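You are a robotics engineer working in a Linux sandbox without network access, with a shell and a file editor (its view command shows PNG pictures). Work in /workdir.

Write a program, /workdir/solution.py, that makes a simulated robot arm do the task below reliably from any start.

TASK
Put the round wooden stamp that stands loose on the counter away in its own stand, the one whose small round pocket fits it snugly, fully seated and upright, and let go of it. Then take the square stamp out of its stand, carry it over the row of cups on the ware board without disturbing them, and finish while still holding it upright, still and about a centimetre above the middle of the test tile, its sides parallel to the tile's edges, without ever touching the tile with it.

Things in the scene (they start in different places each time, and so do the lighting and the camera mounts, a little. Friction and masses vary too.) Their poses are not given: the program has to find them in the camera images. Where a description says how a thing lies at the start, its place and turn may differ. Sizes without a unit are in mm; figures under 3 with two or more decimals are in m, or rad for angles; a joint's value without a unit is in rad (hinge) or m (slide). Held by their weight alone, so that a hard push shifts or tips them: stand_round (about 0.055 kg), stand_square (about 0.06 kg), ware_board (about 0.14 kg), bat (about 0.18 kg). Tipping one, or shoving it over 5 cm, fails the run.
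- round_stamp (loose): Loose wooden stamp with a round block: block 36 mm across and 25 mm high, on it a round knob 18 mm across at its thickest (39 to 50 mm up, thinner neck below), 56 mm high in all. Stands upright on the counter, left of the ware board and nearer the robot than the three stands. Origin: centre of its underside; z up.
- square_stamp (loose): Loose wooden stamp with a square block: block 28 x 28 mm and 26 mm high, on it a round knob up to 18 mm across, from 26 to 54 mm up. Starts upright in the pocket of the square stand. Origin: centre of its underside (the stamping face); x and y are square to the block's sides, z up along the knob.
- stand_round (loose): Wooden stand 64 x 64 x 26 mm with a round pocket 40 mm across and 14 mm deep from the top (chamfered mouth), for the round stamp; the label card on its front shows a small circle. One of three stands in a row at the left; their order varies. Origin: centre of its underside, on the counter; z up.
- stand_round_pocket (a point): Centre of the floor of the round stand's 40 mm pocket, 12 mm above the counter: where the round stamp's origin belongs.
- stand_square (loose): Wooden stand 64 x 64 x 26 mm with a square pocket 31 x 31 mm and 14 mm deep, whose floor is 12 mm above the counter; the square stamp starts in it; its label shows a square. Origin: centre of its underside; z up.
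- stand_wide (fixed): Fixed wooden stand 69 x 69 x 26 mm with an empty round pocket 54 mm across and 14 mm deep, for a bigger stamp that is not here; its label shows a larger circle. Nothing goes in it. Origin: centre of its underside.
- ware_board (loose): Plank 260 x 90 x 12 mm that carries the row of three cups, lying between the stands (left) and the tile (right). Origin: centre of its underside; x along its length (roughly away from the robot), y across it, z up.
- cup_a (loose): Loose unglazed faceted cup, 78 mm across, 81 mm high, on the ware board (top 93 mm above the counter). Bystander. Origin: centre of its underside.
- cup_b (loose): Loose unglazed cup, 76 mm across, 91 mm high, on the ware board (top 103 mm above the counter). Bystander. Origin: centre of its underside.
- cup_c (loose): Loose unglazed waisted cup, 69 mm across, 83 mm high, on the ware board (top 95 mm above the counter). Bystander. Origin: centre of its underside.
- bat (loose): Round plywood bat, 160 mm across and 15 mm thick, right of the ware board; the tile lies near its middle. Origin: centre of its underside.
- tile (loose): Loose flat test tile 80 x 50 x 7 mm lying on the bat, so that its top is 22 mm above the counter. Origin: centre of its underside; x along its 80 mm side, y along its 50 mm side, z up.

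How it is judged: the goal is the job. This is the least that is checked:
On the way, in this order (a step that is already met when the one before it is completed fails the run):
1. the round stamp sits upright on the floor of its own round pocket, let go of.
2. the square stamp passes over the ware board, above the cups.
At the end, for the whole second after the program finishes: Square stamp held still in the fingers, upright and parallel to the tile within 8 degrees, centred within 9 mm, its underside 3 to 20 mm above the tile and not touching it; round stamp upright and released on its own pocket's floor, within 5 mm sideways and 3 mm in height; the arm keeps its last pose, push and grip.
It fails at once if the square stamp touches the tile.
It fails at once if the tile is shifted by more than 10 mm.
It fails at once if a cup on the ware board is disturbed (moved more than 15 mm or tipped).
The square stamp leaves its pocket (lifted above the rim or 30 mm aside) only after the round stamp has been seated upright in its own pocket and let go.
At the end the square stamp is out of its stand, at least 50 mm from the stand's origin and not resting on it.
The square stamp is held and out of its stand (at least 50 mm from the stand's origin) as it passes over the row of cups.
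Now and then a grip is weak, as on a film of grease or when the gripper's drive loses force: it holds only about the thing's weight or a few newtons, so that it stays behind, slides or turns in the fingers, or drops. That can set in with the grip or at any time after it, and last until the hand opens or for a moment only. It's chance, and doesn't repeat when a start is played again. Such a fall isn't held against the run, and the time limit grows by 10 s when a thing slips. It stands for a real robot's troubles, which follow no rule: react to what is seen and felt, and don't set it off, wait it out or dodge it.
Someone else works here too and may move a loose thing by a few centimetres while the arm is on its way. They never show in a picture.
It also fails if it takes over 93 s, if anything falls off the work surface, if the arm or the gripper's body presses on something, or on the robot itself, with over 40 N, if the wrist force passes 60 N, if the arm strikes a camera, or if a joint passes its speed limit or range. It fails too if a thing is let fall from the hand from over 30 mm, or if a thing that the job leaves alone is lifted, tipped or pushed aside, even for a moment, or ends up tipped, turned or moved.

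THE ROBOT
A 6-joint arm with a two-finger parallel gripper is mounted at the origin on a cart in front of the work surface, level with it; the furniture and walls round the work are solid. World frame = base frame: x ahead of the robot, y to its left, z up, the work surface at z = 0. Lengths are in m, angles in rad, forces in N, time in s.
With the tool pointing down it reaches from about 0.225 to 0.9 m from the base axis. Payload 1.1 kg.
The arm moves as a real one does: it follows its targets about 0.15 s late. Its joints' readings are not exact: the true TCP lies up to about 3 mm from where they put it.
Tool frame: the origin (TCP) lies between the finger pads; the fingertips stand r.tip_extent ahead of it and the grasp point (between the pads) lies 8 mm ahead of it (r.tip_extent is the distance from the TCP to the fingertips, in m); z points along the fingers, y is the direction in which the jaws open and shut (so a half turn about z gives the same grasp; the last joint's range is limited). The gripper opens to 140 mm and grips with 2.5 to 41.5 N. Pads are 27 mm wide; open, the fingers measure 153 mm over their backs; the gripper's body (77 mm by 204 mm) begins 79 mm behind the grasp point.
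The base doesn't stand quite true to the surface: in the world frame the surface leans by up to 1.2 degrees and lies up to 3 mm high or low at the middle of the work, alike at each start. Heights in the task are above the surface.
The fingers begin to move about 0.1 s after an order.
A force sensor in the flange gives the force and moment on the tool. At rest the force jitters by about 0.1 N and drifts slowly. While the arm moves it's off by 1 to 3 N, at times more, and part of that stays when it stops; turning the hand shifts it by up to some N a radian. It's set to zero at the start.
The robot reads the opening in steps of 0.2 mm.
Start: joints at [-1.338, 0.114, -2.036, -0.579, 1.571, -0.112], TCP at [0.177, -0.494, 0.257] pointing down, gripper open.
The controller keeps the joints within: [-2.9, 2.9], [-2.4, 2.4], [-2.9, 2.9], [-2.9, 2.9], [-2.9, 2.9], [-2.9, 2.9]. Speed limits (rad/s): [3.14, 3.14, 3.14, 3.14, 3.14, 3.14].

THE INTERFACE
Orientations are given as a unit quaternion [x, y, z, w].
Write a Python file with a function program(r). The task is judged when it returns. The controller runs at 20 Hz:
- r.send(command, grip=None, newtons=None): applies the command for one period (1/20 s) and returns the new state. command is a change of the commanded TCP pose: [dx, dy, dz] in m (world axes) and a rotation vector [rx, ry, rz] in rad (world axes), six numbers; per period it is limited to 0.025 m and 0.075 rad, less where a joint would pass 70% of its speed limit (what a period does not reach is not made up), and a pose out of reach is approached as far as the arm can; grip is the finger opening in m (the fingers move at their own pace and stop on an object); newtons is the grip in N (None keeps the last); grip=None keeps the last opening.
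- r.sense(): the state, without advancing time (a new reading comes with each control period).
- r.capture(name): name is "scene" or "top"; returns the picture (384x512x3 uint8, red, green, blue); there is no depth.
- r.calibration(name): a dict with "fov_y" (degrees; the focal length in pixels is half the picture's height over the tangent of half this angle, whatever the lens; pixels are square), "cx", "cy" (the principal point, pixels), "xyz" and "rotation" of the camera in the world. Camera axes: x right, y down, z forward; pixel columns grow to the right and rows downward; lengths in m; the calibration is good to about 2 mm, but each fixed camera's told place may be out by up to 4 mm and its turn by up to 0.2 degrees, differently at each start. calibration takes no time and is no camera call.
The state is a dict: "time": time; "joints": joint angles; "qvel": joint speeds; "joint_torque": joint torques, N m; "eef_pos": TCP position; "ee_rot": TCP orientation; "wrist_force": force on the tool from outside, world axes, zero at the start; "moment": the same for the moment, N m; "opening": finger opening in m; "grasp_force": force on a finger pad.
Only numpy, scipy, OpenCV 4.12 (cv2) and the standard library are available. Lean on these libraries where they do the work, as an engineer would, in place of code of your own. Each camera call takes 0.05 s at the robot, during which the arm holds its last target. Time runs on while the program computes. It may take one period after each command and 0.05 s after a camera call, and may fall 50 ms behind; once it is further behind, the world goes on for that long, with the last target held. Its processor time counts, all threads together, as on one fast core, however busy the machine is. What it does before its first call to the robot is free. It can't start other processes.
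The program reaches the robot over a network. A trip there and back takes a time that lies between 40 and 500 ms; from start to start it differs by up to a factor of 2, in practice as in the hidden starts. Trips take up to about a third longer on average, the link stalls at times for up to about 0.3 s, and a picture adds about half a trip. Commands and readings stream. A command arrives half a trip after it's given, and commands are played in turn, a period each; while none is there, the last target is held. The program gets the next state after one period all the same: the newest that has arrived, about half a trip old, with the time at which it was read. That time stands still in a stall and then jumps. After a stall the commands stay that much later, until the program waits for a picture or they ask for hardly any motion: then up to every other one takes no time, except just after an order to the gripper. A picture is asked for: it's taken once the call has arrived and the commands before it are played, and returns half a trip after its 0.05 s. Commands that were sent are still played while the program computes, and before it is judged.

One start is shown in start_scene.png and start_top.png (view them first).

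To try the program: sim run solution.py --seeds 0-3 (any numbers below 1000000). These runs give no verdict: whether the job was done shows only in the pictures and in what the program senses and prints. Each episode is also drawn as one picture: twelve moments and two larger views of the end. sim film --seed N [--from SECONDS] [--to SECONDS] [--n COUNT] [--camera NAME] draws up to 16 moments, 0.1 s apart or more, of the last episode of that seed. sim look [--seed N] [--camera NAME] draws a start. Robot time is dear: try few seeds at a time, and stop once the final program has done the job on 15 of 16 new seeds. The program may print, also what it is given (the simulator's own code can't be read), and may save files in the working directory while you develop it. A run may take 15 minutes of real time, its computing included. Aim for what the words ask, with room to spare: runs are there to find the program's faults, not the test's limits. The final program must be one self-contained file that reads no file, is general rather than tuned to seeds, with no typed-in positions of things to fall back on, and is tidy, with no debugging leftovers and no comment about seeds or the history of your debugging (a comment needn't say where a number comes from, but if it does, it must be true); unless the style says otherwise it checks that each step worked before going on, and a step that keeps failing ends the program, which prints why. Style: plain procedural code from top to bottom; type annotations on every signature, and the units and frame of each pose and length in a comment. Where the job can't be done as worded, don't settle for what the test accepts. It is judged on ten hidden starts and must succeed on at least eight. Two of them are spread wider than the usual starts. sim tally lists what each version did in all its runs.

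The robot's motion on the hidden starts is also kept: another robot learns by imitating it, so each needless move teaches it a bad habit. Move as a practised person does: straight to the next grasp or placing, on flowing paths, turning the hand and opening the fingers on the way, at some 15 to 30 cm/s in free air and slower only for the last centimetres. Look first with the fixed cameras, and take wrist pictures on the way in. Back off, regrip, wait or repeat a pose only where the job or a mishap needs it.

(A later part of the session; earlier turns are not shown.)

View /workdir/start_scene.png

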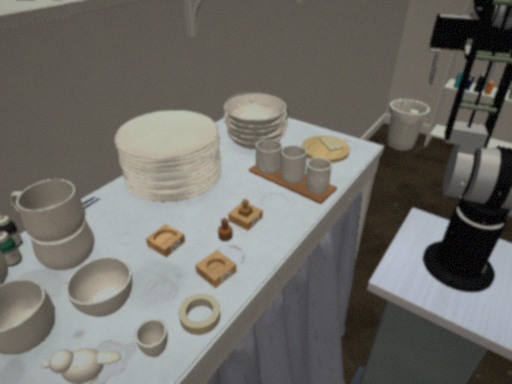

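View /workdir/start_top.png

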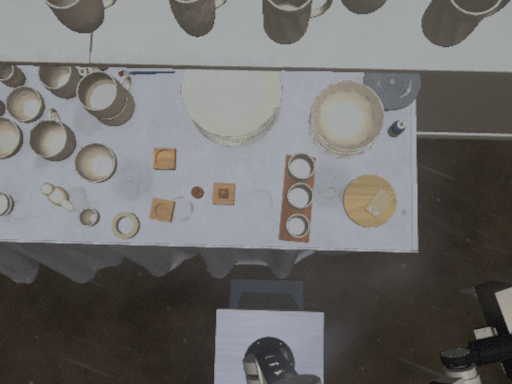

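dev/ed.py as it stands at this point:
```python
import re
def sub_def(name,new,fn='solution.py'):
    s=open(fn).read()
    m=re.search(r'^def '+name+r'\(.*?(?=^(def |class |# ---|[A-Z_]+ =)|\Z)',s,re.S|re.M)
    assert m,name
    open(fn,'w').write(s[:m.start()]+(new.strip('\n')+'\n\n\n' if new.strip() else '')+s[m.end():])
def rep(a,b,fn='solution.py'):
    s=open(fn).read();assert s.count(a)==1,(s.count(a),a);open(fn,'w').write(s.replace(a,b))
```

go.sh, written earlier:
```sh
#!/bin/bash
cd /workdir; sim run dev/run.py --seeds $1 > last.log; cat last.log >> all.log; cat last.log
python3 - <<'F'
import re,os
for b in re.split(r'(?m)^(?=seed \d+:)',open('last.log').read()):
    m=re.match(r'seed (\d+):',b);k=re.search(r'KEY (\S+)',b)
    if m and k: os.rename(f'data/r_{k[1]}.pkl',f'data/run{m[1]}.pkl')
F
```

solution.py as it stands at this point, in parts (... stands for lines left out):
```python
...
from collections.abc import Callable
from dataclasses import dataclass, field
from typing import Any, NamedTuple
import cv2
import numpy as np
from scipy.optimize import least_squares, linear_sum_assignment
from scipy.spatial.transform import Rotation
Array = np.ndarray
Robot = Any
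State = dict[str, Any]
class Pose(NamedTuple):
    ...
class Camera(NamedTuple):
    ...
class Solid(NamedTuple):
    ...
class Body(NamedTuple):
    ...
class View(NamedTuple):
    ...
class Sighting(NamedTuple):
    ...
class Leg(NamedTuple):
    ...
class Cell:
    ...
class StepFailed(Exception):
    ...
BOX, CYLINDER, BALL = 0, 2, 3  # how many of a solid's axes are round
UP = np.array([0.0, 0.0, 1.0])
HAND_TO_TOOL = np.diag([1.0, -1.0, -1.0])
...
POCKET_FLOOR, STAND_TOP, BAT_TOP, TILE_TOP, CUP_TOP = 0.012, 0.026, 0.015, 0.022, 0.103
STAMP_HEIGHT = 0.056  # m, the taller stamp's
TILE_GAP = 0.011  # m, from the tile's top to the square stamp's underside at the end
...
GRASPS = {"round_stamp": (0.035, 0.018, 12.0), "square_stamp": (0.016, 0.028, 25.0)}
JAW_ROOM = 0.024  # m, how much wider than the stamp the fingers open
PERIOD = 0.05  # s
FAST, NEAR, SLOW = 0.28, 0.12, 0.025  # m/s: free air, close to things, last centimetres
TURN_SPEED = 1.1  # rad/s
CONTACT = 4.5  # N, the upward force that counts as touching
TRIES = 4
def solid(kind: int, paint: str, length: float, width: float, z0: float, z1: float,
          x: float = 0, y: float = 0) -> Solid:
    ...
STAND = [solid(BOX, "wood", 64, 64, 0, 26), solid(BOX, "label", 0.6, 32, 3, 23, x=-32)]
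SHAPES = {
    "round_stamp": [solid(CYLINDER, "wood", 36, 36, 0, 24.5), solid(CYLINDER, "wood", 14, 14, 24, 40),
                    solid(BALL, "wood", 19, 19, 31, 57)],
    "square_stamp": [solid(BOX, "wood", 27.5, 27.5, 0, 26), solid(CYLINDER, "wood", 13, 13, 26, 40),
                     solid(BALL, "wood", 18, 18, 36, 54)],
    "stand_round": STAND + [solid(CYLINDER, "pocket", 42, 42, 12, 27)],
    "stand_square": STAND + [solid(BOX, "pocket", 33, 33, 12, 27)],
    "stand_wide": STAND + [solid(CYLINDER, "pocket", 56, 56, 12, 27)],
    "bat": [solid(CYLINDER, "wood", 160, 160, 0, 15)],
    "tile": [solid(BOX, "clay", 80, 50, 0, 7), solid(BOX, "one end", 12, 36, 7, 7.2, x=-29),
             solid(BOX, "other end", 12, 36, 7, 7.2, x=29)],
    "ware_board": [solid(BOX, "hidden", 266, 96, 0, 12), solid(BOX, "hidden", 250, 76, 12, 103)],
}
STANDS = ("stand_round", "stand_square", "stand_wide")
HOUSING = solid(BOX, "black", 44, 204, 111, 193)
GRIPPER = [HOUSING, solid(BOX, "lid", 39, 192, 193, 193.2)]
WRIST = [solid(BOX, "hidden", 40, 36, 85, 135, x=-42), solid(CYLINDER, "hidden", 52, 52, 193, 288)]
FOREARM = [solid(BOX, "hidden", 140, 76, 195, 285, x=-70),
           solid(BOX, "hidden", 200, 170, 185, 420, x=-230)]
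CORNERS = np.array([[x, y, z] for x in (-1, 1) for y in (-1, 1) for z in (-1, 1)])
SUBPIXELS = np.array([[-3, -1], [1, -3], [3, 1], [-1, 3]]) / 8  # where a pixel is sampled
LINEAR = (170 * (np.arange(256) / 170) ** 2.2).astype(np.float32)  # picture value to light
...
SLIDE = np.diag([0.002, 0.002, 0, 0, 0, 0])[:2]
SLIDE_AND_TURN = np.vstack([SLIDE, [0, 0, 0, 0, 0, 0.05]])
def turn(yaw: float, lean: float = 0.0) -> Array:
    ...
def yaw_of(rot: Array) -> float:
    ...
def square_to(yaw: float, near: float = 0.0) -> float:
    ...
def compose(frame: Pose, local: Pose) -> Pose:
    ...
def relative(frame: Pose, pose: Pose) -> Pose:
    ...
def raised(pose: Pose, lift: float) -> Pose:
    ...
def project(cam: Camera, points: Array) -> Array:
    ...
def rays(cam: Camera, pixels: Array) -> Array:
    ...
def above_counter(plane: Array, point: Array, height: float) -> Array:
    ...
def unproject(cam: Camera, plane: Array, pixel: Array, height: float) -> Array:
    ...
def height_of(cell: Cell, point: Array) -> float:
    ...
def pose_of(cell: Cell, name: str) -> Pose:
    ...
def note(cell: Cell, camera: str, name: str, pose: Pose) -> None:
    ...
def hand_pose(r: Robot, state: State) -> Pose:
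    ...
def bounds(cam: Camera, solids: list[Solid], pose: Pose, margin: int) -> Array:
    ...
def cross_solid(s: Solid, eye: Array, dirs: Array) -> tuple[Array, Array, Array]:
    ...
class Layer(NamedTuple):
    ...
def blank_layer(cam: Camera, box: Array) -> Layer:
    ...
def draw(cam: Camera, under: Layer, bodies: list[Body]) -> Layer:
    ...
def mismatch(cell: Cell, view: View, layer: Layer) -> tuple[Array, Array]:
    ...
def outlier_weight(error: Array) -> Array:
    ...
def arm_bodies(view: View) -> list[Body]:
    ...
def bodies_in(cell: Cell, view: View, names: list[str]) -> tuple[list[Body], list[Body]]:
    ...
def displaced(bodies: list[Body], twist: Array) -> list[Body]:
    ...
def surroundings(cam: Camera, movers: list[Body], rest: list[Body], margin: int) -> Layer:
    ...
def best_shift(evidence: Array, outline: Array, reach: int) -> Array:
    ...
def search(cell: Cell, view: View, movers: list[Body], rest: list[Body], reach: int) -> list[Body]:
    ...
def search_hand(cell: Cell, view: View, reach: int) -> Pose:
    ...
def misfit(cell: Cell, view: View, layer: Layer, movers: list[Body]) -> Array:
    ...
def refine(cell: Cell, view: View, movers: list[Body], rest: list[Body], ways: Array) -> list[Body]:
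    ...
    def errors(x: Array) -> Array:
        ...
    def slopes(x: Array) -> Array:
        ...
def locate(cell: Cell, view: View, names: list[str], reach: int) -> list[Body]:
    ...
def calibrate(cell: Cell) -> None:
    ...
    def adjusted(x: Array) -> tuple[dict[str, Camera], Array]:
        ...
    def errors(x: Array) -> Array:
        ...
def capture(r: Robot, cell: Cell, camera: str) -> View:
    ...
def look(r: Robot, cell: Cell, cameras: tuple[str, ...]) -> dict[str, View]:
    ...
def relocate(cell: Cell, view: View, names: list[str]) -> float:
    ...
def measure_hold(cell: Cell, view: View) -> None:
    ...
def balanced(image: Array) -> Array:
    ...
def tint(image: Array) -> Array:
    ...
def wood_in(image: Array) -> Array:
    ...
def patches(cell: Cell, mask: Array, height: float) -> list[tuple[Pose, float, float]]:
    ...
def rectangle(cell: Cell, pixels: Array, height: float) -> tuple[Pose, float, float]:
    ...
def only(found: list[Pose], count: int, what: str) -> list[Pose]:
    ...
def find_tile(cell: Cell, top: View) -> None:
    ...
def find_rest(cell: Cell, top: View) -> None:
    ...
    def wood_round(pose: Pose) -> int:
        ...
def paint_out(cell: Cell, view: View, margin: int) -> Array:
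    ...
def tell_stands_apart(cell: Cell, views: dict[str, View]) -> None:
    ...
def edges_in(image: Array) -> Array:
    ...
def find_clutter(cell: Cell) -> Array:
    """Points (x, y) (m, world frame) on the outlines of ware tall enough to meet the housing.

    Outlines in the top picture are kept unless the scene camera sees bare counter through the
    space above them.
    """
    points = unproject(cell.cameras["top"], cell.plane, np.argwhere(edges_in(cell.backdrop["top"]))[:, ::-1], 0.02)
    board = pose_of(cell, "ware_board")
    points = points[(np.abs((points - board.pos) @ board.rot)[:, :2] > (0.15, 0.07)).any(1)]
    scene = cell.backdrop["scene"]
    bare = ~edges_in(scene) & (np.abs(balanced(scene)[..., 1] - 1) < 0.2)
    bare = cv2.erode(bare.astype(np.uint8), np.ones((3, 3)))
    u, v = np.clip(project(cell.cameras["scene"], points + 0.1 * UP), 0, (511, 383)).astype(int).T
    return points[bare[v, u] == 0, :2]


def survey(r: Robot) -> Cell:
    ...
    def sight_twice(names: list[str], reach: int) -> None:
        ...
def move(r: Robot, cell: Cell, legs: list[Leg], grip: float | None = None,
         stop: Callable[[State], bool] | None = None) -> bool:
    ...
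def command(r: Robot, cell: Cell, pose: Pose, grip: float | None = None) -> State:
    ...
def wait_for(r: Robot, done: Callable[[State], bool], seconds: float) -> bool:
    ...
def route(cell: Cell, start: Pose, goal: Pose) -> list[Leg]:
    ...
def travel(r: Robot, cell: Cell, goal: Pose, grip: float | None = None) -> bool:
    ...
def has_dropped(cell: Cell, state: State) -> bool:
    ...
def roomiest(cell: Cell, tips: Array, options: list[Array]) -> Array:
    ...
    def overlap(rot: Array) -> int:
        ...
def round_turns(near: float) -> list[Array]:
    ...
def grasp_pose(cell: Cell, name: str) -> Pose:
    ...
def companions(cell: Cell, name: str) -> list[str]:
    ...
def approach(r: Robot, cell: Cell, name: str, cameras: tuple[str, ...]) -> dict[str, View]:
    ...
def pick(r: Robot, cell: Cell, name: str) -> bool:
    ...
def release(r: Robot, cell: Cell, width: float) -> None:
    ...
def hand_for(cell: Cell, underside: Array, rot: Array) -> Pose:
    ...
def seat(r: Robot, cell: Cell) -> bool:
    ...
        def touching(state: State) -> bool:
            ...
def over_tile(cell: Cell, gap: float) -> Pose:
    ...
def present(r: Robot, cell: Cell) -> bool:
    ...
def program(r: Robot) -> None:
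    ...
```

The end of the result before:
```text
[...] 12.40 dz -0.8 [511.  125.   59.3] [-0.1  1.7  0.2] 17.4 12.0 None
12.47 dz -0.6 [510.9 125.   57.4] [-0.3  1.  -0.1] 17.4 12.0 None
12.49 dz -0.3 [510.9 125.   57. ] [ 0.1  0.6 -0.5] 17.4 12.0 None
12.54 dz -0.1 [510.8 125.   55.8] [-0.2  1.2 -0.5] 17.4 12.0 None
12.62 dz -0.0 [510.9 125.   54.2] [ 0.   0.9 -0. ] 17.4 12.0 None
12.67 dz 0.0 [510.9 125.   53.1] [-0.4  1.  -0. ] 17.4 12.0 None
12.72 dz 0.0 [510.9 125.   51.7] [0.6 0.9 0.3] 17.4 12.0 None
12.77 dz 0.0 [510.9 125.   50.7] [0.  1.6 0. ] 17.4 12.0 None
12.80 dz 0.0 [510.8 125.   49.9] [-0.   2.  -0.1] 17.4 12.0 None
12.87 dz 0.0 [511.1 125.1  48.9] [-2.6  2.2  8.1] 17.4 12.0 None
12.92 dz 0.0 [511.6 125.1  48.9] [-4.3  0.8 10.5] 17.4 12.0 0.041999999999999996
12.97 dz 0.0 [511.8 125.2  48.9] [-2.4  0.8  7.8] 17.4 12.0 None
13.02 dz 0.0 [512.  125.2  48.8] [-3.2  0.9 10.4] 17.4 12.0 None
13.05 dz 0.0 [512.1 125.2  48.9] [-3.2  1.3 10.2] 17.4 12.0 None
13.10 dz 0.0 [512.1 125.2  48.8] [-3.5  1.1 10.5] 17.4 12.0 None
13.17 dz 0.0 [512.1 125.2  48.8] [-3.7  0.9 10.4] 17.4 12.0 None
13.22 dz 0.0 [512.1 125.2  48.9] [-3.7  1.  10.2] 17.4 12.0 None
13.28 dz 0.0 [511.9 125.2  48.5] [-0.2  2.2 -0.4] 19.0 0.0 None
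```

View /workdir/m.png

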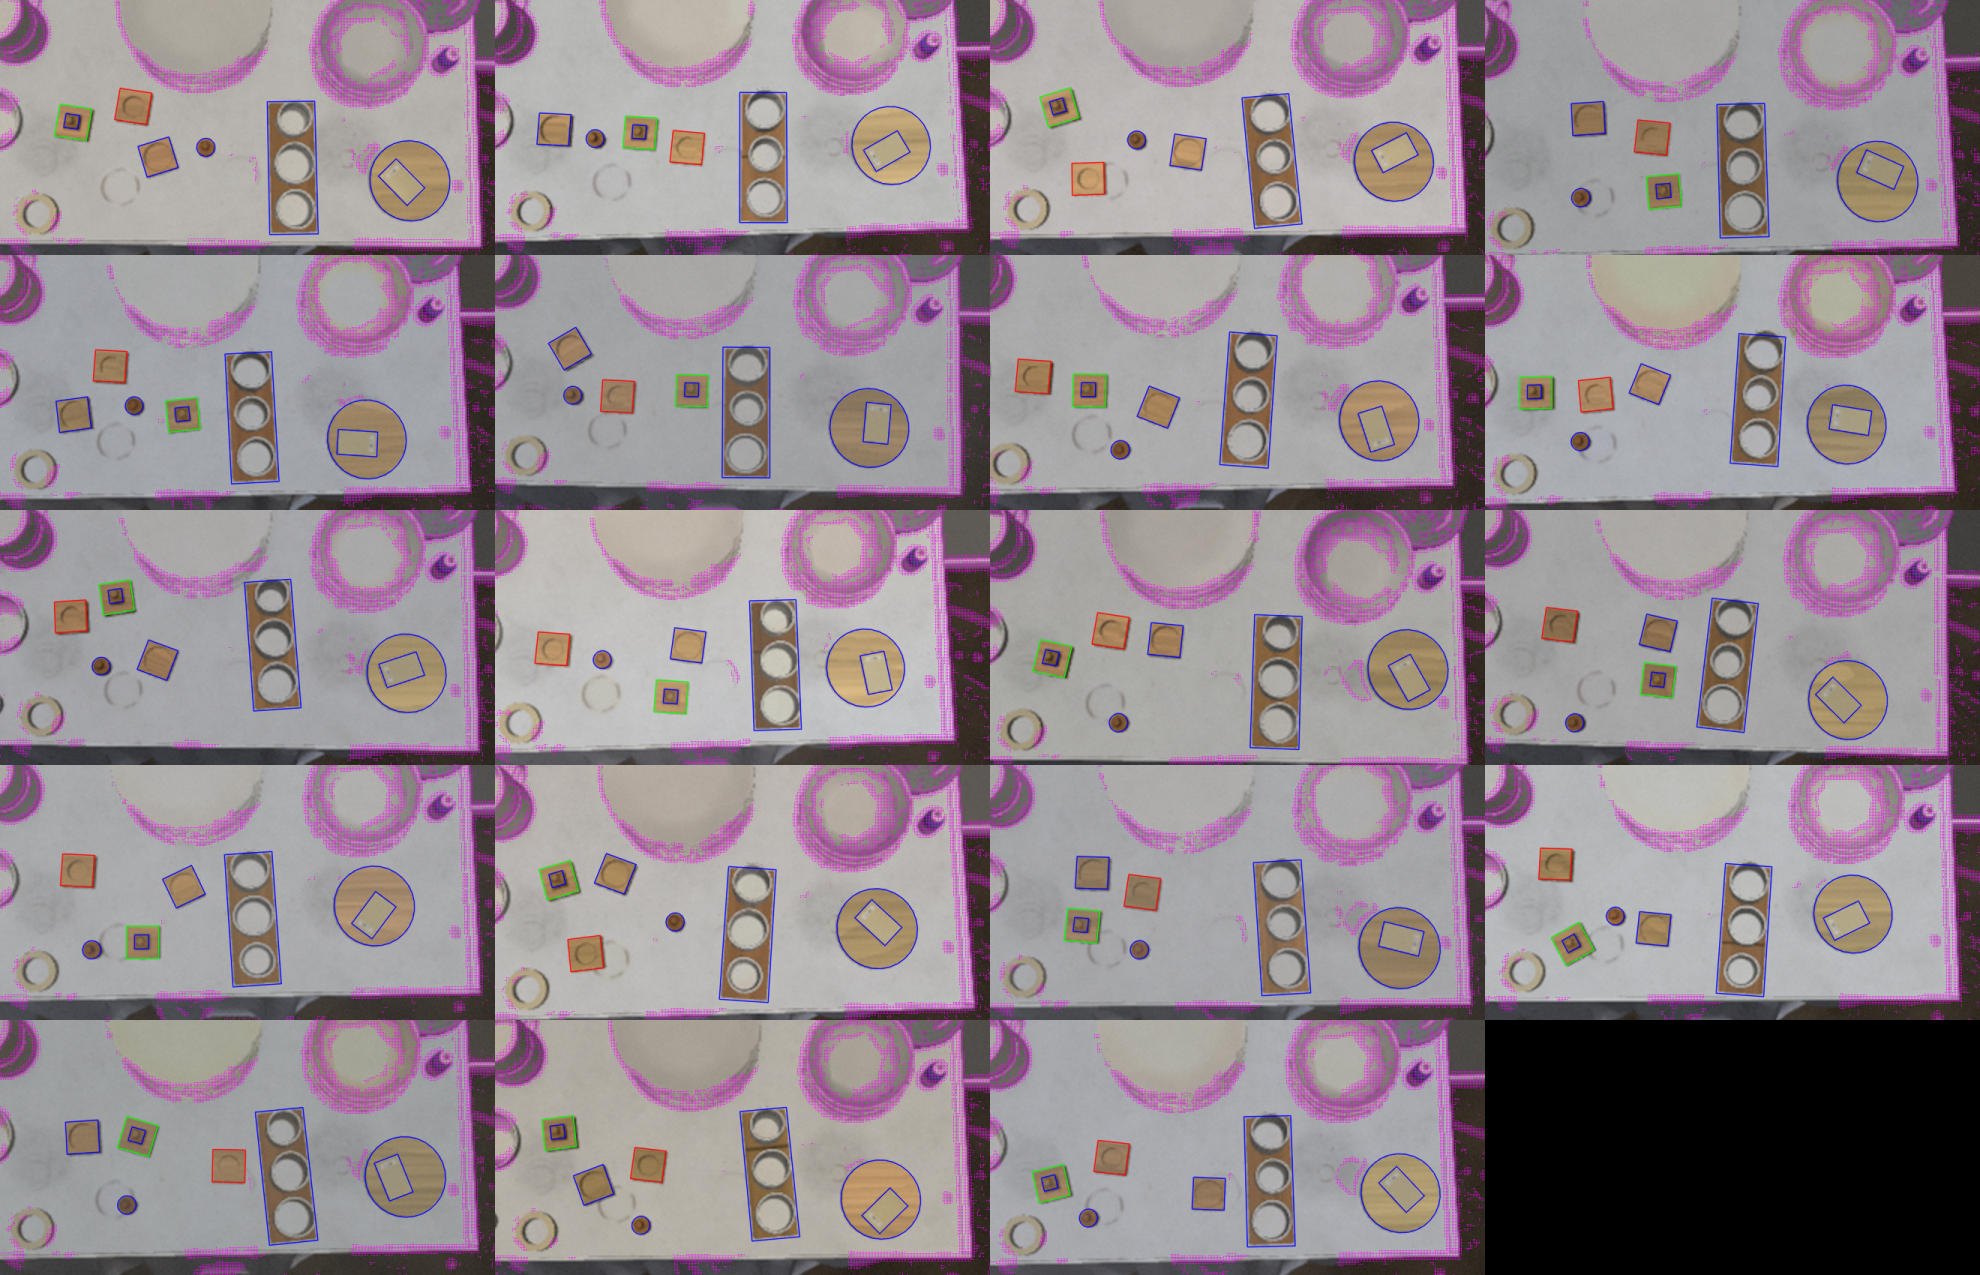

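```bash
cd /workdir; python3 - <<'E'
import sys;sys.path.insert(0,'dev')
from ed import *
rep('''    points = unproject(cell.cameras["top"], cell.plane, np.argwhere(edges_in(cell.backdrop["top"]))[:, ::-1], 0.02)
''','''    edges = edges_in(cell.backdrop["top"])
    _, label, stats, _ = cv2.connectedComponentsWithStats(cv2.dilate(edges.astype(np.uint8), np.ones((3, 3))))
    edges &= (stats[:, 2:4].max(1) > 45)[label]  # stains are small
    points = unproject(cell.cameras["top"], cell.plane, np.argwhere(edges)[:, ::-1], 0.02)
''')
rep("> (0.15, 0.07))","> (0.15, 0.09))")
E
dev/go.sh 3-10 | cut -c1-260
```

```text
seed 3: ran (23.08 s, 0.82 s of it while the program computed)
  peaks (forces smoothed over 0.04 s; joint_speed as a share of its limit): {'wrist_N': 11.57, 'joint_speed': 0.27}; upsets: ['round_stamp was moved 25 mm at 3.5 s']
  printed:
     1.02 survey(0.76) plane L -2.8 R 3.6 bat[ 477 -299] tile[ 495 -299] stand_round[450 317] stand_square[596 376] stand_wide[501 116] round_stamp[527 220] ware_board[483 -53] square_stamp[596 376]
     5.44 look(0.26) plane L -0.4 R 5.6 lag [[0.0, -0.7, 1.2], [0.1, -0.2, 0.6]] yaw 0 lean 0
     5.44 relocate(0.07) ['round_stamp'] moved 25.0
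     6.70 look(0.22) plane L -0.1 R 5.8 lag [[0.1, -0.1, 0.7]] yaw 0 lean 0
     6.70 relocate(0.06) ['round_stamp'] moved 0.1
     8.13 pick(0.06) True open 17.4 gf 12.0 F [-1.5 -0.1 -0.1] tip [514.6, 243.2, 36.0]
     9.96 look(0.18) plane L -0.2 R 5.8 lag [[0.5, -0.5, 0.6]] yaw 0 lean 0
     9.96 relocate(0.12) ['stand_round'] moved 0.3
     9.96 measure_hold(0.06) [-0.3, -0.0, -36.0] -> [-0.3, -0.0, -36.0] None
    12.11 seat(0.47) True open 23.4 gf 0.0 F [-1.1  0.4  0.3] tip [451.3, 318.7, 46.6]
    14.46 look(0.26) plane L -0.1 R 5.7 lag [[-0.6, 0.0, 1.2], [-0.0, -0.2, 0.5]] yaw 16 lean 0
    14.46 relocate(0.10) ['stand_square', 'square_stamp'] moved 0.1
    15.96 pick(0.05) True open 26.9 gf 25.0 F [-1.2 -0.1 -0.1] tip [595.6, 377.6, 27.9]
    20.33 look(0.36) plane L -0.6 R 4.5 lag [[0.3, 0.2, 1.5], [0.1, -0.1, 0.5]] yaw 26 lean 0
    20.33 relocate(0.18) ['bat', 'tile'] moved 0.1
    20.37 measure_hold(0.04) [-0.3, 0.0, -17.1] -> [-0.3, 0.0, -17.1] None
    21.59 look(0.14) plane L -0.6 R 4.4 lag [[0.2, -0.3, 0.7]] yaw 26 lean 0
    21.59 measure_hold(0.05) [-0.3, 0.0, -17.1] -> [-0.3, 0.0, -17.1] None
    21.59 present(0.90) True open 26.9 gf 25.0 F [-1.8 -0.5 -0.3] tip [495.3, -298.0, 55.2]
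    Done.
    KEY 0.376014
seed 4: ran (20.19 s, 0.62 s of it while the program computed)
  peaks (forces smoothed over 0.04 s; joint_speed as a share of its limit): {'wrist_N': 5.82, 'joint_speed': 0.27}
  printed:
     0.84 survey(0.69) plane L -1.7 R 4.6 bat[ 459 -281] tile[ 481 -285] stand_round[558 163] stand_square[450 142] stand_wide[599 289] round_stamp[443 305] ware_board[489 -14] square_stamp[450 142]
     5.38 look(0.43) plane L 0.6 R 6.5 lag [[-0.1, -0.9, 1.1], [0.1, -0.4, 0.7]] yaw -0 lean 0
     5.38 relocate(0.07) ['round_stamp'] moved 0.7
     6.62 pick(0.05) True open 17.5 gf 12.0 F [ 3.2 -0.9  0.2] tip [447.1, 306.9, 35.9]
     8.56 look(0.16) plane L 0.8 R 6.7 lag [[-0.4, 0.2, 0.6]] yaw -0 lean 0
     8.62 relocate(0.10) ['stand_round'] moved 0.5
     8.62 measure_hold(0.05) [-0.3, -0.0, -36.0] -> [-0.3, -0.0, -36.0] None
    10.72 seat(0.42) True open 26.3 gf 0.0 F [ 3.  -1.3  0.1] tip [561.8, 164.3, 48.5]
    12.70 look(0.29) plane L -0.7 R 5.9 lag [[1.0, 0.1, 1.1], [0.2, -0.2, 0.7]] yaw 4 lean 0
    12.70 relocate(0.08) ['stand_square', 'square_stamp'] moved 0.2
    14.15 pick(0.05) True open 26.9 gf 25.0 F [ 3.8 -0.1  0.2] tip [454.7, 142.0, 29.6]
    17.57 look(0.42) plane L -1.4 R 3.6 lag [[0.0, 0.6, 1.4], [0.1, 0.0, 0.7]] yaw -26 lean 0
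    17.57 relocate(0.10) ['bat', 'tile'] moved 0.3
    17.57 measure_hold(0.05) [-0.4, 0.0, -17.0] -> [-0.4, 0.0, -17.0] None
    18.74 look(0.18) plane L -1.4 R 3.6 lag [[0.3, -0.4, 0.8]] yaw -26 lean 0
    18.79 measure_hold(0.06) [-0.4, 0.0, -17.0] -> [-0.4, 0.0, -17.0] None
    18.79 present(0.91) True open 26.9 gf 25.0 F [ 1.8 -1.  -0.1] tip [487.0, -290.0, 54.3]
    Done.
    KEY 0.377522
seed 5: ran (21.29 s, 0.82 s of it while the program computed)
  peaks (forces smoothed over 0.04 s; joint_speed as a share of its limit): {'wrist_N': 6.79, 'joint_speed': 0.24}
  printed:
     1.26 survey(0.83) plane L -2.5 R 4.6 bat[ 441 -230] tile[ 433 -209] stand_round[598 289] stand_square[496 142] stand_wide[500 362] round_stamp[517 240] ware_board[490   2] square_stamp[496 142]
     5.82 look(0.44) plane L -0.7 R 5.4 lag [[0.0, -0.6, 1.3], [0.0, -0.2, 0.5]] yaw 0 lean 0
     5.82 relocate(0.06) ['round_stamp'] moved 0.5
     7.12 pick(0.06) True open 17.4 gf 12.0 F [-1.7 -2.5 -0.3] tip [517.8, 241.4, 35.3]
     8.83 look(0.13) plane L -0.6 R 5.4 lag [[-0.4, -0.5, 1.0]] yaw 0 lean 0
     8.90 relocate(0.10) ['stand_round'] moved 0.1
     8.90 measure_hold(0.04) [-0.5, 0.0, -35.9] -> [-0.5, 0.0, -35.9] None
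    11.06 seat(0.39) True open 24.8 gf 0.0 F [-0.9 -2.5  0.8] tip [600.0, 290.3, 46.3]
    13.55 look(0.26) plane L -0.8 R 5.6 lag [[0.5, 0.4, 0.9], [0.1, -0.1, 0.6]] yaw 5 lean 0
    13.55 relocate(0.09) ['stand_square', 'square_stamp'] moved 0.2
    15.10 pick(0.06) True open 26.9 gf 25.0 F [-2.1 -2.5  1.3] tip [496.9, 142.6, 29.4]
    18.54 look(0.27) plane L -1.3 R 3.8 lag [[0.4, 0.2, 1.5], [0.1, -0.1, 0.6]] yaw -5 lean 0
    18.54 relocate(0.13) ['bat', 'tile'] moved 0.3
    18.60 measure_hold(0.04) [-0.4, 0.0, -17.0] -> [-0.4, 0.0, -17.0] None
    19.81 look(0.15) plane L -1.3 R 3.9 lag [[0.2, -0.3, 0.6]] yaw -5 lean 0
    19.81 measure_hold(0.06) [-0.4, 0.0, -17.0] -> [-0.4, 0.0, -17.0] None
    19.81 present(0.75) True open 26.9 gf 25.0 F [-0.9 -2.3  0.4] tip [434.6, -210.3, 53.6]
    Done.
    KEY 0.350237
seed 6: ran (20.52 s, 0.9 s of it while the program computed)
  peaks (forces smoothed over 0.04 s; joint_speed as a share of its limit): {'wrist_N': 9.08, 'joint_speed': 0.25}
  printed:
     0.95 survey(1.91) plane L -1.1 R 2.2 bat[ 464 -250] tile[ 473 -264] stand_round[515 260] stand_square[530 110] stand_wide[610 361] round_stamp[515 351] ware_board[491   0] square_stamp[530 110]
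     5.84 look(0.47) plane L -0.4 R 2.7 lag [[-0.0, -0.7, 1.2], [0.1, -0.3, 0.6]] yaw -0 lean 0
     5.84 relocate(0.07) ['round_stamp'] moved 0.2
     7.14 pick(0.05) True open 17.4 gf 12.0 F [-4.  -0.6  0.1] tip [515.0, 350.5, 34.8]
     8.79 look(0.20) plane L -0.3 R 2.8 lag [[0.0, 0.1, 0.3]] yaw -0 lean 0
     8.86 relocate(0.10) ['stand_round'] moved 0.3
     8.86 measure_hold(0.04) [-0.3, 0.0, -35.8] -> [-0.3, 0.0, -35.8] None
    10.86 seat(0.43) True open 22.0 gf 0.0 F [-4.1 -0.8  0.9] tip [515.6, 259.8, 47.1]
    13.00 look(0.23) plane L -0.6 R 3.2 lag [[0.1, 0.2, 0.8], [0.1, 0.2, 0.8]] yaw 0 lean 0
    13.08 relocate(0.11) ['stand_square', 'square_stamp'] moved 0.3
    14.53 pick(0.05) True open 26.9 gf 25.0 F [-4.2 -1.   0.3] tip [530.1, 109.5, 29.4]
    17.95 look(0.21) plane L -1.1 R 2.2 lag [[0.3, 0.5, 1.4], [0.3, 0.1, 0.7]] yaw -5 lean 0
    17.95 relocate(0.14) ['bat', 'tile'] moved 0.5
    17.95 measure_hold(0.05) [-0.4, 0.0, -17.0] -> [-0.4, 0.0, -17.0] None
    19.06 look(0.11) plane L -1.1 R 2.2 lag [[0.3, -0.3, 0.6]] yaw -5 lean 0
    19.06 measure_hold(0.03) [-0.4, 0.0, -17.0] -> [-0.4, 0.0, -17.0] None
    19.06 present(0.63) True open 26.9 gf 25.0 F [-4.1 -0.9 -0.2] tip [472.8, -267.3, 52.7]
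    Done.
    KEY 0.359017
seed 7: ran (20.21 s, 0.67 s of it while the program computed)
  peaks (forces smoothed over 0.04 s; joint_speed as a share of its limit): {'wrist_N': 6.2, 'joint_speed': 0.27}
  printed:
     0.76 survey(1.03) plane L -1.8 R 1.8 bat[ 461 -292] tile[ 444 -283] stand_round[557 391] stand_square[528 281] stand_wide[493 147] round_stamp[411 221] ware_board[507 -32] square_stamp[528 281]
     4.79 look(0.39) plane L 0.6 R 4.1 lag [[-0.4, -0.9, 1.0], [0.2, -0.5, 0.8]] yaw 0 lean 0
     4.79 relocate(0.08) ['round_stamp'] moved 0.2
     6.04 pick(0.05) True open 17.4 gf 12.0 F [-1.9  1.3  0.2] tip [415.3, 223.3, 36.7]
     8.20 look(0.31) plane L 0.7 R 4.1 lag [[-0.2, -0.5, 1.6]] yaw 15 lean 0
     8.20 relocate(0.14) ['stand_round'] moved 0.1
     8.23 measure_hold(0.06) [-0.5, 0.0, -35.9] -> [-0.5, 0.0, -35.9] None
    10.29 seat(0.65) True open 27.8 gf 0.0 F [-2.8  1.7  0.1] tip [561.7, 392.7, 46.7]
    12.42 look(0.31) plane L 0.3 R 4.5 lag [[-0.0, 0.4, 0.3], [0.0, -0.1, 0.4]] yaw -1 lean 0
    12.42 relocate(0.10) ['stand_square', 'square_stamp'] moved 0.2
    13.83 pick(0.06) True open 26.9 gf 14.4 F [-2.1  0.3  0.7] tip [532.2, 282.4, 29.0]
    17.66 look(0.46) plane L -0.5 R 3.5 lag [[0.3, 0.2, 1.6], [0.2, 0.1, 0.7]] yaw 16 lean 0
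    17.66 relocate(0.12) ['bat', 'tile'] moved 1.1
    17.66 measure_hold(0.06) [-0.4, 0.0, -17.0] -> [-0.4, 0.0, -18.9] None
    18.77 look(0.15) plane L -0.5 R 3.6 lag [[0.5, -0.5, 0.8]] yaw 16 lean 0
    18.77 measure_hold(0.04) [-0.4, 0.0, -18.9] -> [-0.4, 0.0, -18.9] None
    18.77 present(0.96) True open 26.9 gf 25.0 F [-2.8  0.8 -0.4] tip [448.3, -284.0, 56.0]
    Done.
    KEY 0.377276
seed 8: ran (23.29 s, 0.64 s of it while the program computed)
  peaks (forces smoothed over 0.04 s; joint_speed as a share of its limit): {'wrist_N': 8.04, 'joint_speed': 0.27}; upsets: ['round_stamp was moved 16 mm at 4.2 s']
  printed:
     0.96 survey(0.77) plane L -1.3 R 3.2 bat[ 471 -227] tile[ 479 -234] stand_round[543 276] stand_square[550 396] stand_wide[562 168] round_stamp[450 308] ware_board[527 -50] square_stamp[550 396]
     5.69 look(0.49) plane L 1.0 R 4.5 lag [[0.0, -0.9, 1.0], [0.1, -0.3, 0.5]] yaw -0 lean 0
     5.69 relocate(0.08) ['round_stamp'] moved 16.0
     6.82 look(0.30) plane L 1.2 R 4.7 lag [[-0.1, -0.3, 0.3]] yaw -0 lean 0
     6.82 relocate(0.06) ['round_stamp'] moved 0.3
     8.26 pick(0.06) True open 17.4 gf 12.0 F [ 5.2  0.1 -0.1] tip [461.0, 324.7, 36.6]
    10.07 look(0.30) plane L 1.2 R 4.8 lag [[-0.4, 0.0, 0.6]] yaw -0 lean 0
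    10.07 relocate(0.12) ['stand_round'] moved 0.3
    10.07 measure_hold(0.07) [-0.3, 0.0, -35.9] -> [-0.3, 0.0, -35.9] None
    12.42 seat(0.63) True open 30.8 gf 0.0 F [ 5.3 -0.4  0.3] tip [544.6, 280.8, 48.0]
    14.63 look(0.35) plane L 1.1 R 5.1 lag [[0.1, -0.6, 0.9], [0.2, -0.4, 0.5]] yaw 0 lean 0
    14.63 relocate(0.11) ['stand_square', 'square_stamp'] moved 0.3
    16.20 pick(0.07) True open 26.9 gf 25.0 F [5.4 0.4 0.1] tip [550.9, 400.1, 29.2]
    20.57 look(0.35) plane L 0.3 R 3.6 lag [[0.5, 0.1, 1.9], [0.1, -0.1, 0.7]] yaw -11 lean 0
    20.57 relocate(0.11) ['bat', 'tile'] moved 0.8
    20.57 measure_hold(0.03) [-0.2, -0.0, -17.1] -> [-0.2, -0.0, -17.1] None
    21.82 look(0.20) plane L 0.3 R 3.7 lag [[0.4, -0.4, 0.8]] yaw -11 lean 0
    21.87 measure_hold(0.05) [-0.2, -0.0, -17.1] -> [-0.2, -0.0, -17.1] None
    21.87 present(0.88) True open 26.9 gf 25.0 F [ 4.3 -0.1 -0.2] tip [481.2, -231.7, 53.9]
    Done.
    KEY 0.350541
seed 9: ran (24.37 s, 0.72 s of it while the program computed)
  peaks (forces smoothed over 0.04 s; joint_speed as a share of its limit): {'wrist_N': 13.32, 'joint_speed': 0.53}; upsets: ['round_stamp was moved 22 mm at 4.4 s']
  printed:
     1.12 survey(0.94) plane L -2.6 R 1.2 bat[ 487 -294] tile[ 493 -283] stand_round[594 389] stand_square[635 297] stand_wide[506 210] round_stamp[493 324] ware_board[543 -23] square_stamp[635 297]
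     6.16 look(0.71) plane L -0.8 R 2.7 lag [[0.1, -0.7, 1.0], [0.1, -0.2, 0.5]] yaw -0 lean 0
     6.16 relocate(0.08) ['round_stamp'] moved 21.7
     7.44 look(0.30) plane L -0.7 R 2.8 lag [[-0.1, 0.3, 0.5]] yaw -0 lean 0
     7.44 relocate(0.07) ['round_stamp'] moved 0.2
     8.86 pick(0.06) True open 17.5 gf 12.6 F [-0.8  2.6  0.1] tip [474.5, 313.3, 34.8]
    10.96 look(0.29) plane L -1.0 R 2.9 lag [[-0.1, -0.5, 1.0]] yaw 15 lean 0
    10.96 relocate(0.15) ['stand_round'] moved 0.2
    10.97 measure_hold(0.08) [-0.3, 0.0, -35.9] -> [-0.3, 0.0, -35.9] None
    13.31 seat(0.67) True open 23.4 gf 0.0 F [-1.5  1.7  0.7] tip [595.3, 390.3, 46.5]
    15.60 look(0.24) plane L -1.1 R 3.4 lag [[0.3, 0.9, 2.0], [0.1, -0.1, 0.6]] yaw 10 lean 24
    15.67 relocate(0.08) ['stand_square', 'square_stamp'] moved 0.2
    17.27 pick(0.06) True open 26.7 gf 25.0 F [-2.2  2.2  0.9] tip [634.7, 296.7, 33.1]
    21.45 look(0.22) plane L -1.5 R 2.8 lag [[0.3, 0.4, 1.6], [0.1, -0.1, 0.5]] yaw 19 lean 24
    21.47 relocate(0.10) ['bat', 'tile'] moved 0.3
    21.47 measure_hold(0.03) [-9.5, 0.0, -20.6] -> [-9.5, 0.0, -20.6] None
    22.86 look(0.18) plane L -1.4 R 3.0 lag [[0.1, -0.2, 0.6]] yaw 19 lean 24
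    22.91 measure_hold(0.05) [-9.5, 0.0, -20.6] -> [-9.5, 0.0, -20.6] None
    22.91 present(0.70) True open 26.7 gf 25.0 F [-2.   2.3  0.1] tip [493.3, -284.1, 58.9]
    Done.
    KEY 0.345803
seed 10: ran (8.82 s, 0.29 s of it while the program computed)
  peaks (forces smoothed over 0.04 s; joint_speed as a share of its limit): {'wrist_N': 1.27, 'joint_speed': 0.24}
  printed:
     0.78 survey(1.02) plane L -1.7 R 2.6 bat[ 483 -259] tile[ 471 -278] stand_round[538 375] stand_square[434 138] stand_wide[537 102] round_stamp[513 275] ware_board[495 -74] square_stamp[434 138]
     5.35 look(0.38) plane L 0.0 R 3.9 lag [[-0.2, -0.7, 1.2], [0.1, -0.2, 0.5]] yaw 0 lean 0
     5.35 relocate(0.07) ['round_stamp'] moved 0.2
     6.61 pick(0.06) True open 17.5 gf 12.0 F [ 0.3 -1.8  0.2] tip [514.7, 275.8, 35.7]
     7.30 seat(0.04) False open 9.7 gf 0.0 F [ 0.5 -3.1 -0.6] tip [514.0, 275.2, 54.7]
    Stopped: round.
    KEY 0.364031
seed 3 drawn, picture: /workdir/pics/film_38_3.png
seed 4 drawn, picture: /workdir/pics/film_38_4.png
seed 5 drawn, picture: /workdir/pics/film_38_5.png
seed 6 drawn, picture: /workdir/pics/film_38_6.png
seed 7 drawn, picture: /workdir/pics/film_38_7.png
seed 8 drawn, picture: /workdir/pics/film_38_8.png
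seed 9 drawn, picture: /workdir/pics/film_38_9.png
seed 10 drawn, picture: /workdir/pics/film_38_10.png
8 run
```

```bash
cd /workdir; python3 - <<'E'
import pickle,numpy as np
L=pickle.load(open(f'data/run10.pkl','rb'));T=L['states']
for c,g,st in T[-22:]: print('%.2f dz %.1f'%(st['time'],c[2]*1e3),(st['eef_pos']*1e3-[0,0,19]).round(1),st['wrist_force'].round(1),round(st['opening']*1e3,1),round(st['grasp_force'],1),g)
E
sim film --seed 9 --from 15.5 --to 18.5 --n 4 --camera top; sim film --seed 9 --from 15.5 --to 18.5 --n 4 --camera scene; sim tally | tail -20
```

View /workdir/pics/film_38_10.png

```text
6.25 dz 0.0 [514.1 275.6  40.9] [ 1.1 -2.  -0.6] 42.0 0.0 None
6.31 dz 0.0 [514.  275.6  37.8] [ 0.7 -2.4 -1. ] 42.0 0.0 None
6.34 dz 0.0 [514.1 275.6  36.7] [ 1.  -1.8 -0.4] 42.0 0.0 None
6.39 dz 0.0 [514.2 275.7  35.8] [ 0.5 -1.7  0.1] 42.0 0.0 None
6.44 dz 0.0 [514.4 275.7  35.6] [ 0.3 -1.7  0.2] 40.5 0.0 None
6.51 dz 0.0 [514.6 275.9  35.7] [ 0.6 -1.7  0.3] 30.0 0.0 None
6.56 dz 0.0 [514.7 275.9  35.7] [ 0.1 -1.5  0.9] 20.1 0.3 None
6.61 dz 0.0 [514.7 275.8  35.7] [ 0.3 -1.8  0.2] 17.5 12.0 None
6.64 dz 0.2 [514.6 275.9  35.7] [ 0.8 -1.4 -0. ] 17.5 12.0 None
6.70 dz 0.7 [514.6 275.8  35.7] [ 0.6 -1.6  0.5] 17.5 12.0 None
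6.72 dz 1.7 [514.6 275.8  35.7] [ 0.7 -1.7  0.1] 17.5 12.0 None
6.81 dz 3.0 [514.7 275.8  35.7] [ 0.6 -1.7  0.4] 17.8 2.5 None
6.85 dz 4.3 [514.7 275.8  35.7] [ 0.4 -1.7  0.5] 17.8 1.8 None
6.90 dz 5.3 [514.7 275.7  35.7] [ 0.3 -1.7  0.5] 17.8 1.7 None
6.94 dz 5.8 [514.8 275.7  35.7] [ 0.7 -1.6  0.5] 17.8 1.7 None
7.00 dz 6.0 [514.8 275.6  35.7] [ 0.6 -1.5  0.6] 17.8 1.7 None
7.03 dz 5.8 [514.7 275.6  35.8] [ 0.9 -1.8 -0.1] 17.8 1.7 None
7.10 dz 5.3 [514.2 275.3  37.1] [ 0.3 -1.6 -1.2] 17.8 1.7 None
7.16 dz 4.5 [513.7 275.1  40.1] [ 0.9 -2.3 -1.7] 17.8 1.7 None
7.17 dz 3.4 [513.6 275.   41.3] [ 0.7 -1.8 -1.7] 17.8 1.7 None
7.26 dz 2.5 [513.5 275.   49.5] [ 1.1 -3.1  0.1] 15.3 1.8 None
7.30 dz 1.7 [514.  275.2  54.7] [ 0.5 -3.1 -0.6] 9.7 0.0 None
picture: /workdir/pics/part_1_9.png
picture: /workdir/pics/part_2_9.png
version 1, dev/collect.py: 2 runs, on seeds 0-1; peak wrist force 0 N, highest fall 0 mm, largest shift of a thing to be left alone 0 mm
version 2, dev/collect.py: 20 runs, on seeds 0-19; peak wrist force 0 N, highest fall 0 mm, largest shift of a thing to be left alone 0 mm
version 3, dev/explore.py: 1 runs, on seeds 12; peak wrist force 60 N, highest fall 0 mm, largest shift of a thing to be left alone 0 mm
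version 4, dev/explore.py: 1 runs, on seeds 11; peak wrist force 24 N, highest fall 2 mm, largest shift of a thing to be left alone 0 mm
version 5, dev/sp.py: 1 runs, on seeds 0; peak wrist force 0 N, highest fall 0 mm, largest shift of a thing to be left alone 0 mm
version 6, dev/run.py: 13 runs, on seeds 0-10; peak wrist force 18 N, highest fall 0 mm, largest shift of a thing to be left alone 0 mm
The program as it stands hasn't run.
```

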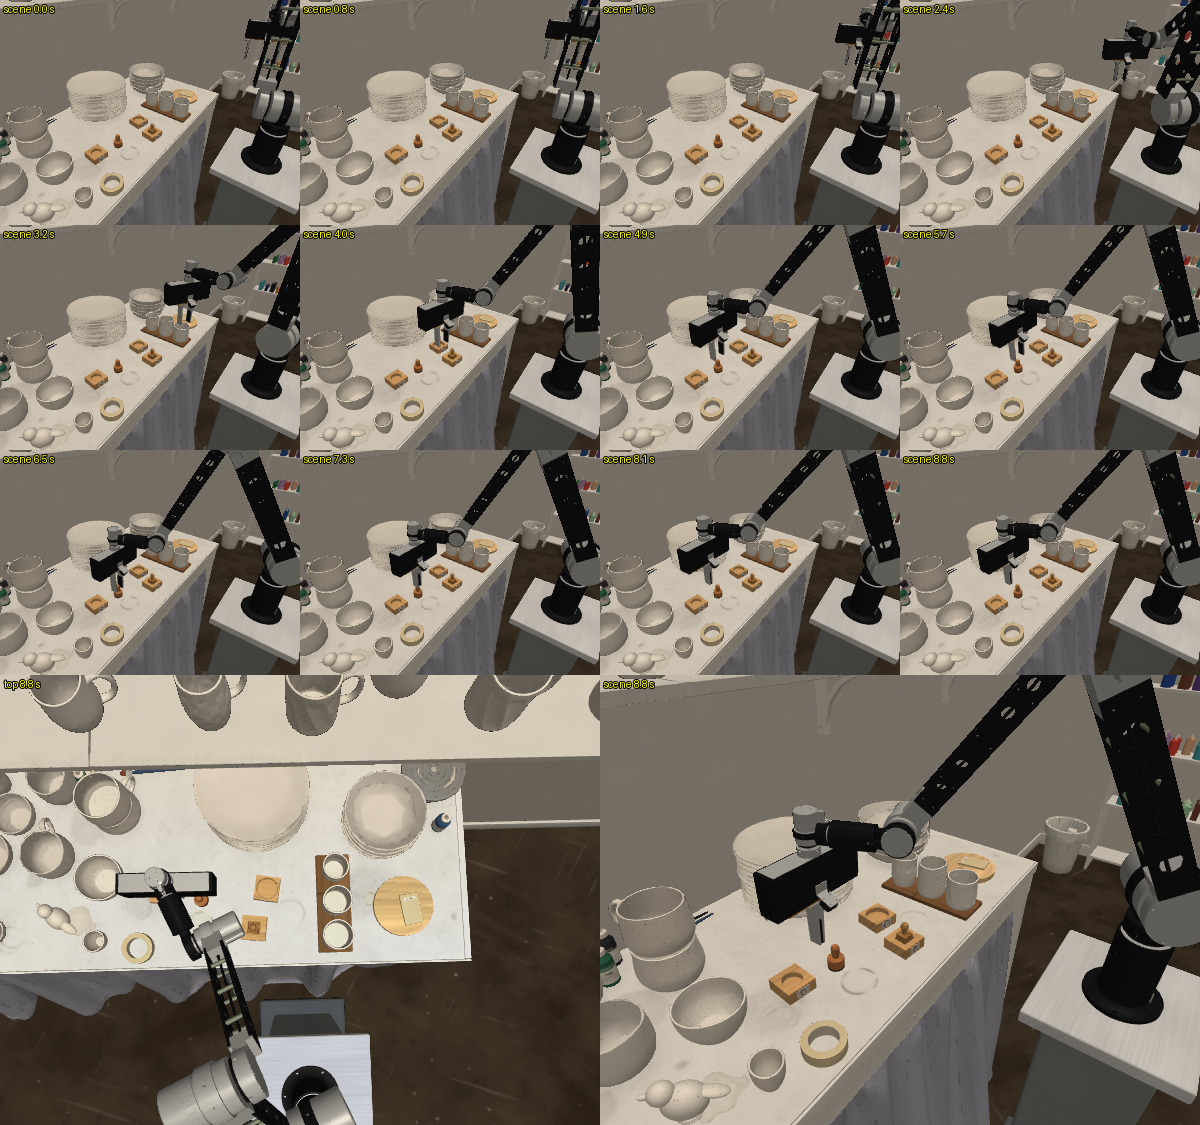

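View /workdir/pics/part_1_9.png

View /workdir/pics/part_2_9.png

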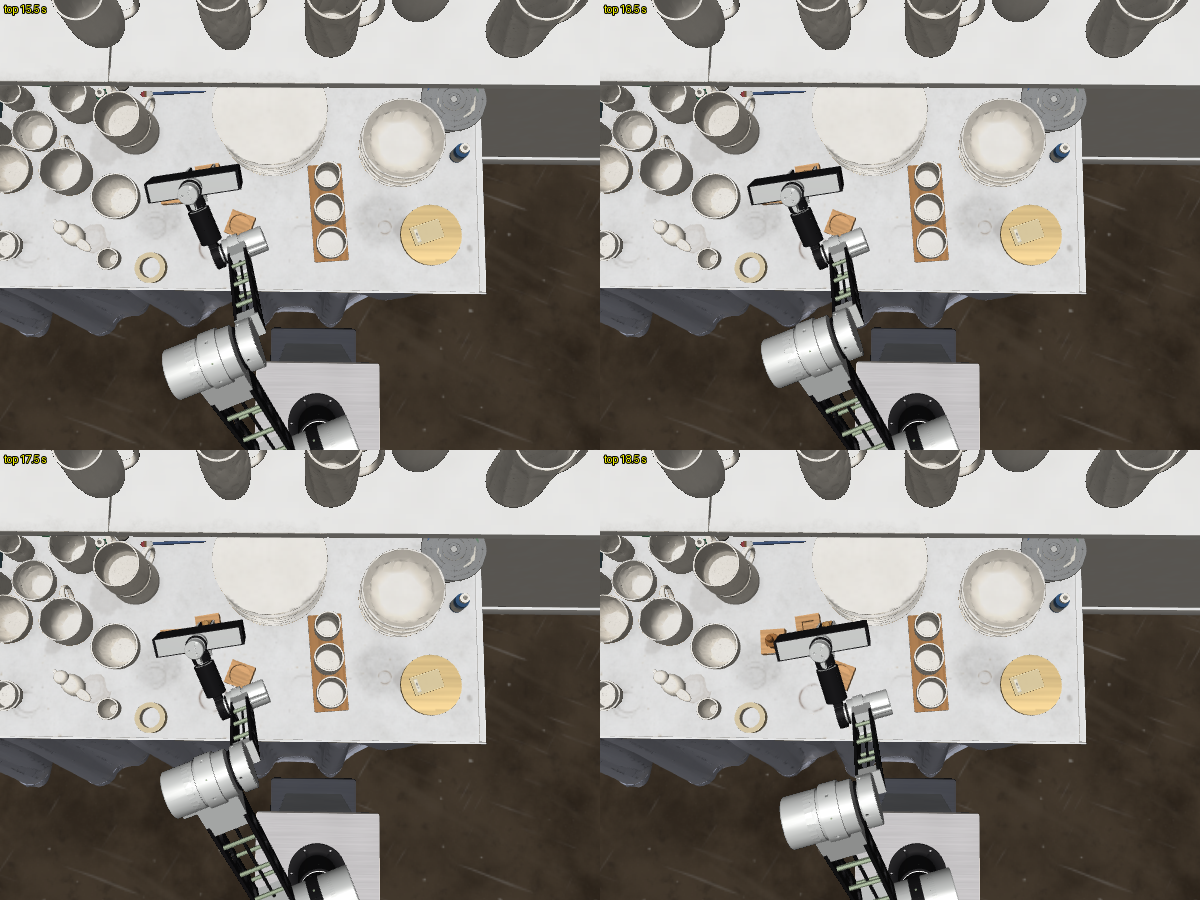

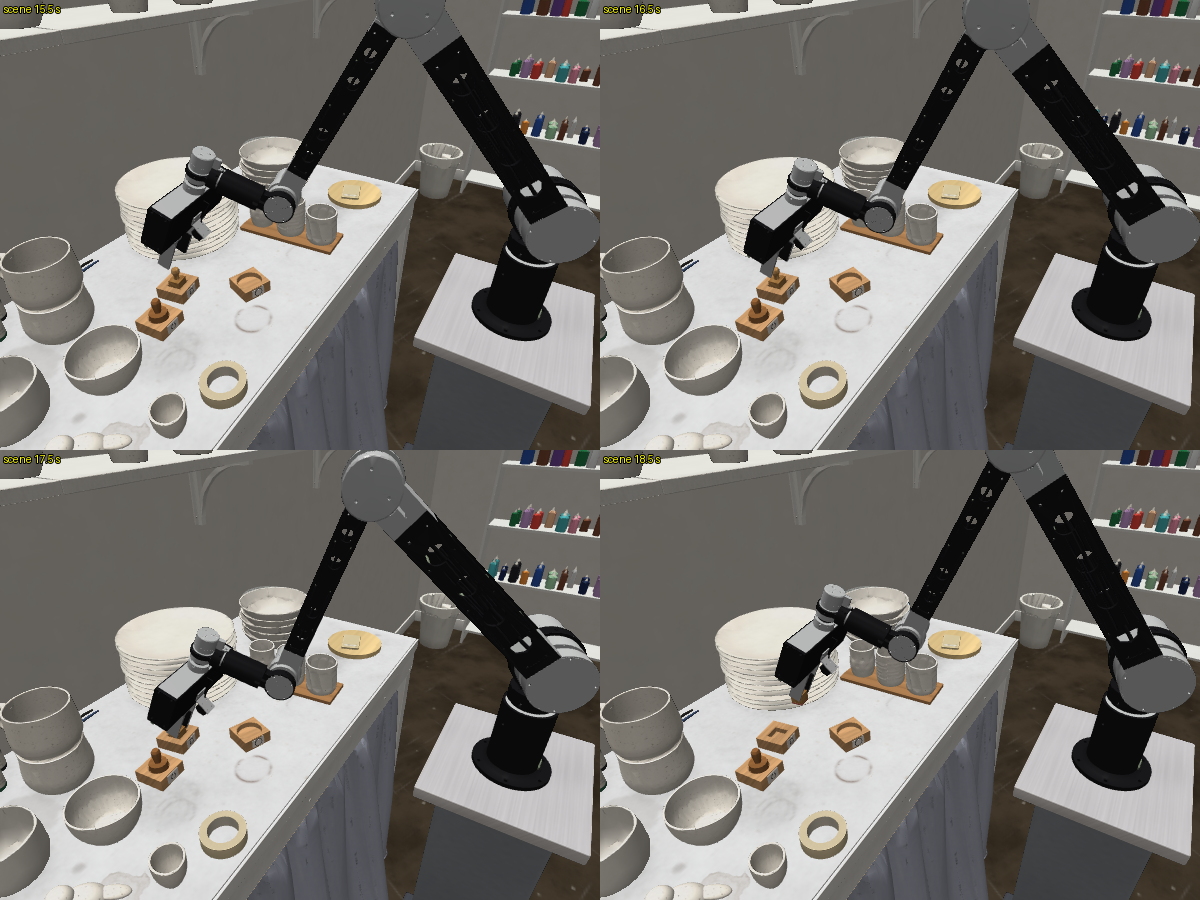

